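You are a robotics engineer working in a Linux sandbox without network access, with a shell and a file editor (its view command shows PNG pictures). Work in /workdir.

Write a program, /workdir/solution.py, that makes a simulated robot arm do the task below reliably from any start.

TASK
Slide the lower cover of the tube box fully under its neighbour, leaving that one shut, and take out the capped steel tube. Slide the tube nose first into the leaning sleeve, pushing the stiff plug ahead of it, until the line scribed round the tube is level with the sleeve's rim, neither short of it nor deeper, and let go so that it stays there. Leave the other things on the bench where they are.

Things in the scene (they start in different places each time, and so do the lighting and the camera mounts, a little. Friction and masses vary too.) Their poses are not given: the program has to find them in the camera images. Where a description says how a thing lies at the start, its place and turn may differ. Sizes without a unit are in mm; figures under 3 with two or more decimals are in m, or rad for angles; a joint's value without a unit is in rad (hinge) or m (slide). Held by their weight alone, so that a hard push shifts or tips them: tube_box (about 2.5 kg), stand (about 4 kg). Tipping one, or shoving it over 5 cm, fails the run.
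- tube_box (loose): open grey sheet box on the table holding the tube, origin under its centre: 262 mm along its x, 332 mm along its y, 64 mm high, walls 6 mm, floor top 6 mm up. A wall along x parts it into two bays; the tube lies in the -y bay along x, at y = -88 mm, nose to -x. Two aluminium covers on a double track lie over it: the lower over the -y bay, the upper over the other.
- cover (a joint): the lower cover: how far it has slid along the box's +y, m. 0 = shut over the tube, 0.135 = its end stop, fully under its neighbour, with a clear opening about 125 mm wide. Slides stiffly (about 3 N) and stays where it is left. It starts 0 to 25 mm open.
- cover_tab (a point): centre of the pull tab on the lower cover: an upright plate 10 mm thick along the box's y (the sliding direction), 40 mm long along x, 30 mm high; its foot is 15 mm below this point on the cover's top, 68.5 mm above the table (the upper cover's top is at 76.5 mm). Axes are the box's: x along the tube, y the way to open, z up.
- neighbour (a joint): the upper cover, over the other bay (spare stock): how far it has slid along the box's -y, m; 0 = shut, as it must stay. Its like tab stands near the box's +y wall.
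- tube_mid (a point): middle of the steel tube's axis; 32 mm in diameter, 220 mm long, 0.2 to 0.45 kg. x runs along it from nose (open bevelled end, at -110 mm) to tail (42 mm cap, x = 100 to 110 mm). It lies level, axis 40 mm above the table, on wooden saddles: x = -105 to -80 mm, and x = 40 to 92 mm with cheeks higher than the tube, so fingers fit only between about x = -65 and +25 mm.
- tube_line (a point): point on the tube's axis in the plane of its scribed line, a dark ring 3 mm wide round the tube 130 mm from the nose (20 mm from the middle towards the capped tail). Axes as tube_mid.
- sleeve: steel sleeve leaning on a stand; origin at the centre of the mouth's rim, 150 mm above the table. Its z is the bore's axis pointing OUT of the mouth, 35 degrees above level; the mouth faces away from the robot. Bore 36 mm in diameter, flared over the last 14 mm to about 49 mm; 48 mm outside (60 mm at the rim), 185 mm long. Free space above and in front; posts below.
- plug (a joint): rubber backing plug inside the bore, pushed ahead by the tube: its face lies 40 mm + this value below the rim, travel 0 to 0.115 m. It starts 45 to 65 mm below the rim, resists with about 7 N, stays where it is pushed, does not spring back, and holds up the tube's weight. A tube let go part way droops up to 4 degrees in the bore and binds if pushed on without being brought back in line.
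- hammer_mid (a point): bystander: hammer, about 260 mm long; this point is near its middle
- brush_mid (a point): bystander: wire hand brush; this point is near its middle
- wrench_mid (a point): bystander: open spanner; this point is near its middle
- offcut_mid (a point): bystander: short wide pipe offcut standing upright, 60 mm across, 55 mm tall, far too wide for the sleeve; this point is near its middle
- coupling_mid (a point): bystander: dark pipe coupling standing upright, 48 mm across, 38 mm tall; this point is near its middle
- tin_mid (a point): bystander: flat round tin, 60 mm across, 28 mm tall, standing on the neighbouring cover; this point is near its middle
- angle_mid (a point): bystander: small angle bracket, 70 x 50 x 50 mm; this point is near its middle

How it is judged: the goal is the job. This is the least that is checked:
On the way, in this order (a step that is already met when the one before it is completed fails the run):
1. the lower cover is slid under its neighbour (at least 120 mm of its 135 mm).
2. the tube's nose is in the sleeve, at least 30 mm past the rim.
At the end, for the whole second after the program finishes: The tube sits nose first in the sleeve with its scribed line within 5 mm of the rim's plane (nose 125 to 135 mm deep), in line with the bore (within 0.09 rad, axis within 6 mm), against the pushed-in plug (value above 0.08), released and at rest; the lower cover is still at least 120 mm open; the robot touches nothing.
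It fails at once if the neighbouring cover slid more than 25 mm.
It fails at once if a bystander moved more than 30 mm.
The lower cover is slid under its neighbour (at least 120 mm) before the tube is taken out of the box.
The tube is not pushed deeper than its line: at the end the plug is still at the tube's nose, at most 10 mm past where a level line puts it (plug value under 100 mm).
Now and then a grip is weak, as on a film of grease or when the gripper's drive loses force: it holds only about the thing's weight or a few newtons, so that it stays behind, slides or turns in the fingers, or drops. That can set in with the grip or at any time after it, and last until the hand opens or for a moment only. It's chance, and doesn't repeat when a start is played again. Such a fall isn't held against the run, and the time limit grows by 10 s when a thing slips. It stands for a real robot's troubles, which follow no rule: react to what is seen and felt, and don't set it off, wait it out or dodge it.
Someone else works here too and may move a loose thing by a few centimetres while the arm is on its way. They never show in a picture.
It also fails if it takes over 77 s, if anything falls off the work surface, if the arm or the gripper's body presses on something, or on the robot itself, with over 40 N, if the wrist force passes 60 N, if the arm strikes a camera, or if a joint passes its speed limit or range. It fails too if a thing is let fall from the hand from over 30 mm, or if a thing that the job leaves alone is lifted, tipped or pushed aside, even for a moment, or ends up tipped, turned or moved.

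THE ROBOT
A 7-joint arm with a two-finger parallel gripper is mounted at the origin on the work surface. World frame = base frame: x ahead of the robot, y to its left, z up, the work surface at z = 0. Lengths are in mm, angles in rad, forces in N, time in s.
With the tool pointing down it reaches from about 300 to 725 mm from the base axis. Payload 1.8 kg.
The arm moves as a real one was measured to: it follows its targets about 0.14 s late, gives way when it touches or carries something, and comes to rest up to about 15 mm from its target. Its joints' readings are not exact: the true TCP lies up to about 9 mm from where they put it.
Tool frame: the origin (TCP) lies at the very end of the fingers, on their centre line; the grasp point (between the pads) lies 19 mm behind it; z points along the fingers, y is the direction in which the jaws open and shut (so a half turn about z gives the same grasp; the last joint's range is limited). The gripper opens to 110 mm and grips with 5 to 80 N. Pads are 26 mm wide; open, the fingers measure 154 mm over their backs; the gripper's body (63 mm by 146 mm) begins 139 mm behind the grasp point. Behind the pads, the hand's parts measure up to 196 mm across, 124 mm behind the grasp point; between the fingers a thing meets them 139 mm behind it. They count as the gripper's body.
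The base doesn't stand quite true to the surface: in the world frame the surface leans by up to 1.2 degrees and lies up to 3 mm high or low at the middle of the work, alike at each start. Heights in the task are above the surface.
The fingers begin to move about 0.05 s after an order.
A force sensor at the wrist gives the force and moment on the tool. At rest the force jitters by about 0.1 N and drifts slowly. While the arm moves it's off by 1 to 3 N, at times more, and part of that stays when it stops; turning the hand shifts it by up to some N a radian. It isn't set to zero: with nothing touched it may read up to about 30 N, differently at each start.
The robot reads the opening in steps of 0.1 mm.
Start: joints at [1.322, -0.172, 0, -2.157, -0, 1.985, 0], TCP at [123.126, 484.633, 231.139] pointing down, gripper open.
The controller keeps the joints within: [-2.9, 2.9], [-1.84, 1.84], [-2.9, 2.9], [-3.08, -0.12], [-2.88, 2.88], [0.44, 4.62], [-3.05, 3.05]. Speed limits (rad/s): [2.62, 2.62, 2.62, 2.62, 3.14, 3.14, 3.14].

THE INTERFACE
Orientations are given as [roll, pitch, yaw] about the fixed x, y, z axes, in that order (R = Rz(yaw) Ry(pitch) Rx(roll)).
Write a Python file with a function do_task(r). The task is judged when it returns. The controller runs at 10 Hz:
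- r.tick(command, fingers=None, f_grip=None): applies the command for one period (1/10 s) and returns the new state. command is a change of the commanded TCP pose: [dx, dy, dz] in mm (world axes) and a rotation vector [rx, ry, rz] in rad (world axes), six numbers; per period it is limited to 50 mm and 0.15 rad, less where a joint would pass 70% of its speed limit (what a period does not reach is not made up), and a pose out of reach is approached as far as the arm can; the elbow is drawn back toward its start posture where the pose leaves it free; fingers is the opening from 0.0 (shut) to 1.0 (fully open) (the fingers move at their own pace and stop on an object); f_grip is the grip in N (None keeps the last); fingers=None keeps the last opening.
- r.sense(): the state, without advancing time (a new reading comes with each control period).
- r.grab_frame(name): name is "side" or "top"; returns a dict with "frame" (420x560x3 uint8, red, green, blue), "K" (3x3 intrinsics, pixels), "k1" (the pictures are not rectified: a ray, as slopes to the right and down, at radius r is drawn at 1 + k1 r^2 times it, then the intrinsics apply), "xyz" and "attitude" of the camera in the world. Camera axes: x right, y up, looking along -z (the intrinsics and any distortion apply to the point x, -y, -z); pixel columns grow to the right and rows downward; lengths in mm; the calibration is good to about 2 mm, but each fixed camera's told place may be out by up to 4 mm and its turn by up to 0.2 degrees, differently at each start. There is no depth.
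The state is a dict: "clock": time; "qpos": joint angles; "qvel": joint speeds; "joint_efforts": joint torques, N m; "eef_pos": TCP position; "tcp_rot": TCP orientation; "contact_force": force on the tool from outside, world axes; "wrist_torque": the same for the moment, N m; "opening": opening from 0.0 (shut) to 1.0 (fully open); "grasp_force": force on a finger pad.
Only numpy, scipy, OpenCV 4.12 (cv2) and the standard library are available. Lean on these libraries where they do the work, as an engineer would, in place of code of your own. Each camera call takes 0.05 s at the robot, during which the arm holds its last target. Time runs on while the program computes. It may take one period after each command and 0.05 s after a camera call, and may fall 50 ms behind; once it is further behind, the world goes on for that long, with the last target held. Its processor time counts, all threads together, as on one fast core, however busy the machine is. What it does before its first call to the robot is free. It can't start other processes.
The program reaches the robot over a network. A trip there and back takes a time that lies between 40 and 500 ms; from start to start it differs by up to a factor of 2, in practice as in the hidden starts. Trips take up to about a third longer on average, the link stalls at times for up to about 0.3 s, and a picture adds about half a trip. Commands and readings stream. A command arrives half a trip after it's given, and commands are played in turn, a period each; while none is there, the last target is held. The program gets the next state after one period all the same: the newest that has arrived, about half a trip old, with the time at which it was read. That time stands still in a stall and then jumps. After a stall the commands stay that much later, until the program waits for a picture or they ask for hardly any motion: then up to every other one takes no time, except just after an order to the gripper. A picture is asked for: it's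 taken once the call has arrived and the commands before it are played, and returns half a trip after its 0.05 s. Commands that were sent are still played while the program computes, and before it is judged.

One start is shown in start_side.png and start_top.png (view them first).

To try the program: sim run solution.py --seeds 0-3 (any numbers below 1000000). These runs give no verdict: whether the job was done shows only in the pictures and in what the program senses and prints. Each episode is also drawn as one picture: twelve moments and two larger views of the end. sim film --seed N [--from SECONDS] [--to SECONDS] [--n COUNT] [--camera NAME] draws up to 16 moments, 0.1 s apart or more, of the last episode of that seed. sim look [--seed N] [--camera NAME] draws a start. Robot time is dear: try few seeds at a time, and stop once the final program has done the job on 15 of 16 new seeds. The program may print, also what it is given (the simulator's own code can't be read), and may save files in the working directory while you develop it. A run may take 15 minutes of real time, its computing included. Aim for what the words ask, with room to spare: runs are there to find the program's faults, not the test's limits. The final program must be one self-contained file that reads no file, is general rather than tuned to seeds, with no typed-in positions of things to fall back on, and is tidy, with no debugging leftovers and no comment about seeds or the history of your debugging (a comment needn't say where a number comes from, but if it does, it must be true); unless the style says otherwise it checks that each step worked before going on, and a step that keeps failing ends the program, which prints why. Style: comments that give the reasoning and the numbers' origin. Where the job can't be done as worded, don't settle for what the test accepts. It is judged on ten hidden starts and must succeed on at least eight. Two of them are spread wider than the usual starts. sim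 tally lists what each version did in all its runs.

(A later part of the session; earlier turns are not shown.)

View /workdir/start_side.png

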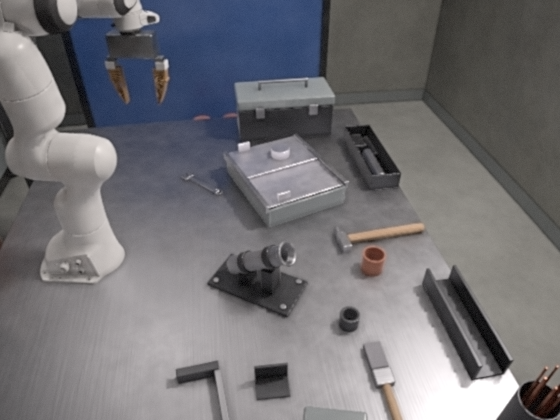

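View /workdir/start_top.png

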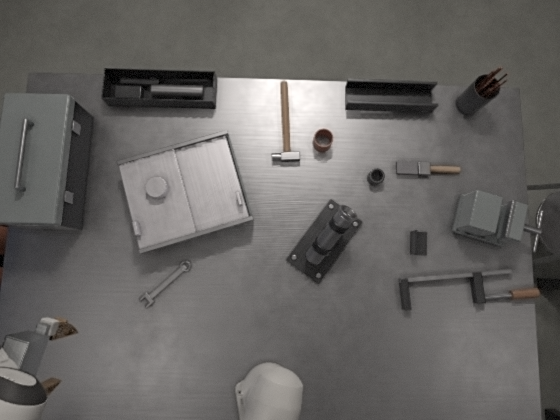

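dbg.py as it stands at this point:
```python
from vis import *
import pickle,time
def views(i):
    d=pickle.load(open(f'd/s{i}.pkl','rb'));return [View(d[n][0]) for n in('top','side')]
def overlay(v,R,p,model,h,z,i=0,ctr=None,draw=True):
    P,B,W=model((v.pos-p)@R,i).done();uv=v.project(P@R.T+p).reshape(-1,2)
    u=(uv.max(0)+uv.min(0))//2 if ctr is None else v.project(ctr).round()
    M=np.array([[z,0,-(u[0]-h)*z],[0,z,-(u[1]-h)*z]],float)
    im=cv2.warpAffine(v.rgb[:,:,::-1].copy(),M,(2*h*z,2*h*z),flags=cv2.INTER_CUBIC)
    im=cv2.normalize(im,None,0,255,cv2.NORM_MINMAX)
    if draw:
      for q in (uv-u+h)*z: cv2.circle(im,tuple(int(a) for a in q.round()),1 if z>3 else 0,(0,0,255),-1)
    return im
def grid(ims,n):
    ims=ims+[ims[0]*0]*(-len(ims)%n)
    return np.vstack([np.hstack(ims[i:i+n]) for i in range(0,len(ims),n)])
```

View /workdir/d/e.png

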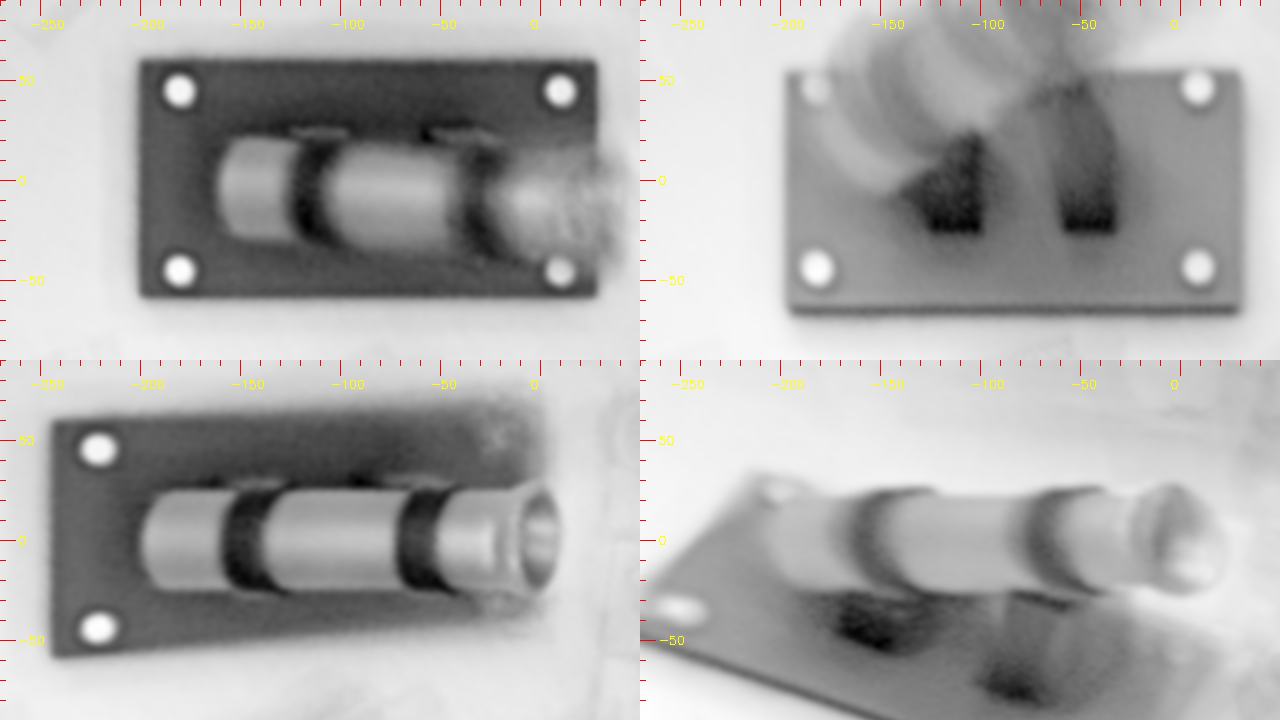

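```bash
cd /workdir; sim tally; cat > s1.py <<'E'
from dbg import *
log,pics,xb,xs=pickle.load(open('d/e1.pkl','rb'))
ims=[];R,p=on_table(xb)
for t,sh,st in pics[1:]:
    V=[View(a) for a in sh];print(t,fit(V,box_edges,placed,xb,PRIOR,(12,8,5,4,3,2))[:2])
    for i in(0,1): ims.append(overlay(V[i],*placed(xb,i),box_edges,80,3,ctr=p+R@[0,-50,100]))
cv2.imwrite('d/a.png',grid(ims,4))
E
python3 s1.py
```

View /workdir/d/a.png

```text
version 1, cap.py: 2 runs, on seeds 0-1; peak wrist force 0 N, highest fall 0 mm, largest shift of a thing to be left alone 0 mm
version 2, cap.py: 18 runs, on seeds 2-19; peak wrist force 0 N, highest fall 0 mm, largest shift of a thing to be left alone 0 mm
version 3, run1.py: 1 runs, on seeds 0; peak wrist force 5 N, highest fall 0 mm, largest shift of a thing to be left alone 36 mm
The program as it stands hasn't run.
fix (array([ 4.73468896e+02,  2.24021534e+02,  1.97934396e-01,  1.02730418e+00,
        1.55099119e+00, -6.37406496e-01, -1.02694905e+00, -1.54889032e+00,
        6.19119057e-01]), array([0.71192233, 0.7537667 ]))
down (array([ 4.73464893e+02,  2.24251688e+02,  1.96860021e-01,  9.66356798e-01,
        1.67633627e+00, -8.80281484e-01, -9.64657243e-01, -1.66701233e+00,
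        4.04057368e-01]), array([0.75206473, 0.73099821]))
hold (array([ 4.71522732e+02,  2.23015343e+02,  6.51449116e-02,  1.41752557e+00,
        5.11542907e+00,  5.88399022e-01, -1.41486492e+00, -5.07313073e+00,
       -3.74487236e+00]), array([0.44071436, 0.59494812]))
back (array([ 4.75823389e+02,  2.21502528e+02,  7.78077023e-02,  5.02753555e+00,
        4.55035747e+00, -3.09382301e-01, -5.00822879e+00, -4.50802881e+00,
       -3.23930206e+00]), array([0.40863794, 0.63554873]))
away (array([ 4.70441028e+02,  2.21717734e+02,  6.13554929e-02,  1.08711880e+00,
        5.00065440e+00,  2.44808985e+00, -1.09449841e+00, -4.99195038e+00,
       -3.53328794e+00]), array([0.61381799, 0.55446776]))
```

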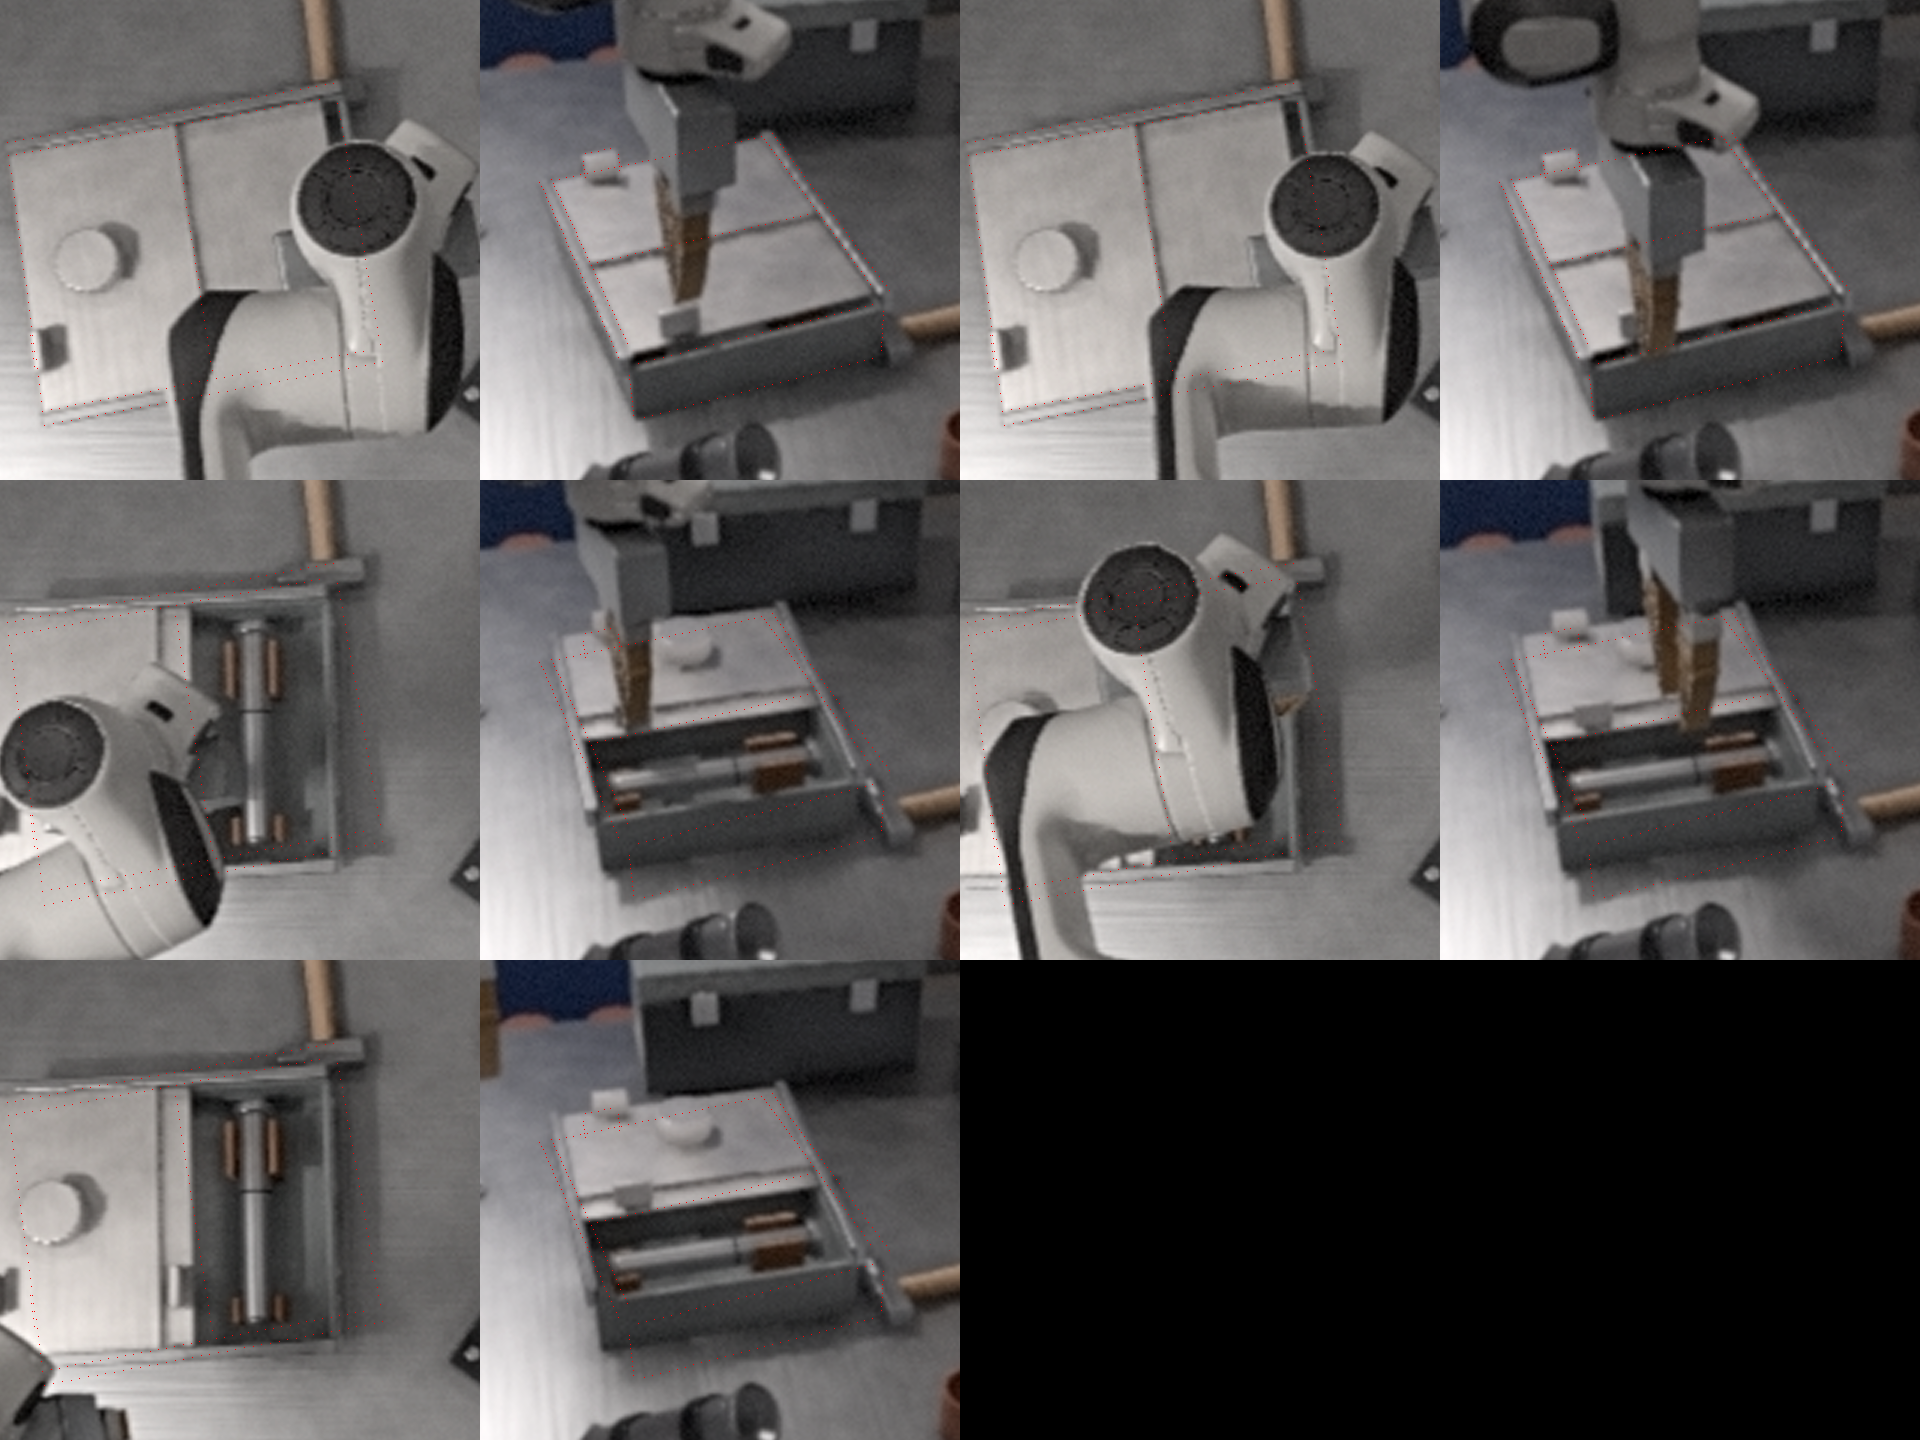

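```bash
cd /workdir; cat > s2.py <<'E'
from dbg import *
np.set_printoptions(precision=2,suppress=True,linewidth=200)
log,pics,xb,xs=pickle.load(open('d/e1.pkl','rb'))
def rectify(v,R,p,o,u,w,us,vs):
    P=np.array(o)+us[None,:,None]*u+vs[:,None,None]*w
    im=cv2.remap(v.rgb[:,:,::-1].copy(),v.project(P@R.T+p).astype(np.float32),None,cv2.INTER_CUBIC);im=cv2.normalize(im,None,0,255,cv2.NORM_MINMAX)
    for k,a in enumerate(us):
        if abs(a/10-round(a/10))<1e-6: im[:6+10*(round(a)%50==0),k]=(0,0,255); (round(a)%50==0) and cv2.putText(im,'%d'%round(a),(k-10,28),0,.4,(0,255,255))
    for k,a in enumerate(vs):
        if abs(a/10-round(a/10))<1e-6: im[k,:6+10*(round(a)%50==0)]=(0,0,255); (round(a)%50==0) and cv2.putText(im,'%d'%round(a),(18,k+4),0,.4,(0,255,255))
    return im
V=[View(a) for a in pics[-1][1]];x,sc,_=locate(V,box_edges,77)[0];print(x,sc)
a=np.arange(-160,160,.5);b=-np.arange(-20,200,.5)
ims=[rectify(V[i],*placed(x,i),[0,0,z],X,Y,a,b) for i in(0,1) for z in (68.5,40)]
ims+=[rectify(V[1],*placed(x,1),[0,-14,0],X,Z,a,b+180)]
for k,o,u in((0,[0,0,0],Y),(1,[0,-14,0],X),(1,[0,0,0],X),(4,[0,0,0],X)):
    t,sh,st=pics[k];v=View(sh[1]);R=Rot.from_euler('xyz',st['tcp_rot']).as_matrix()
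    ims.append(rectify(v,R,st['eef_pos'],o,u,Z,a,-b-180))
cv2.imwrite('d/a.png',grid(ims,3))
E
python3 s2.py
```

View /workdir/d/a.png

```text
[468.42 258.37   0.07   1.15   1.52   0.02  -1.14  -1.53   0.53] [0.78 0.79]
```

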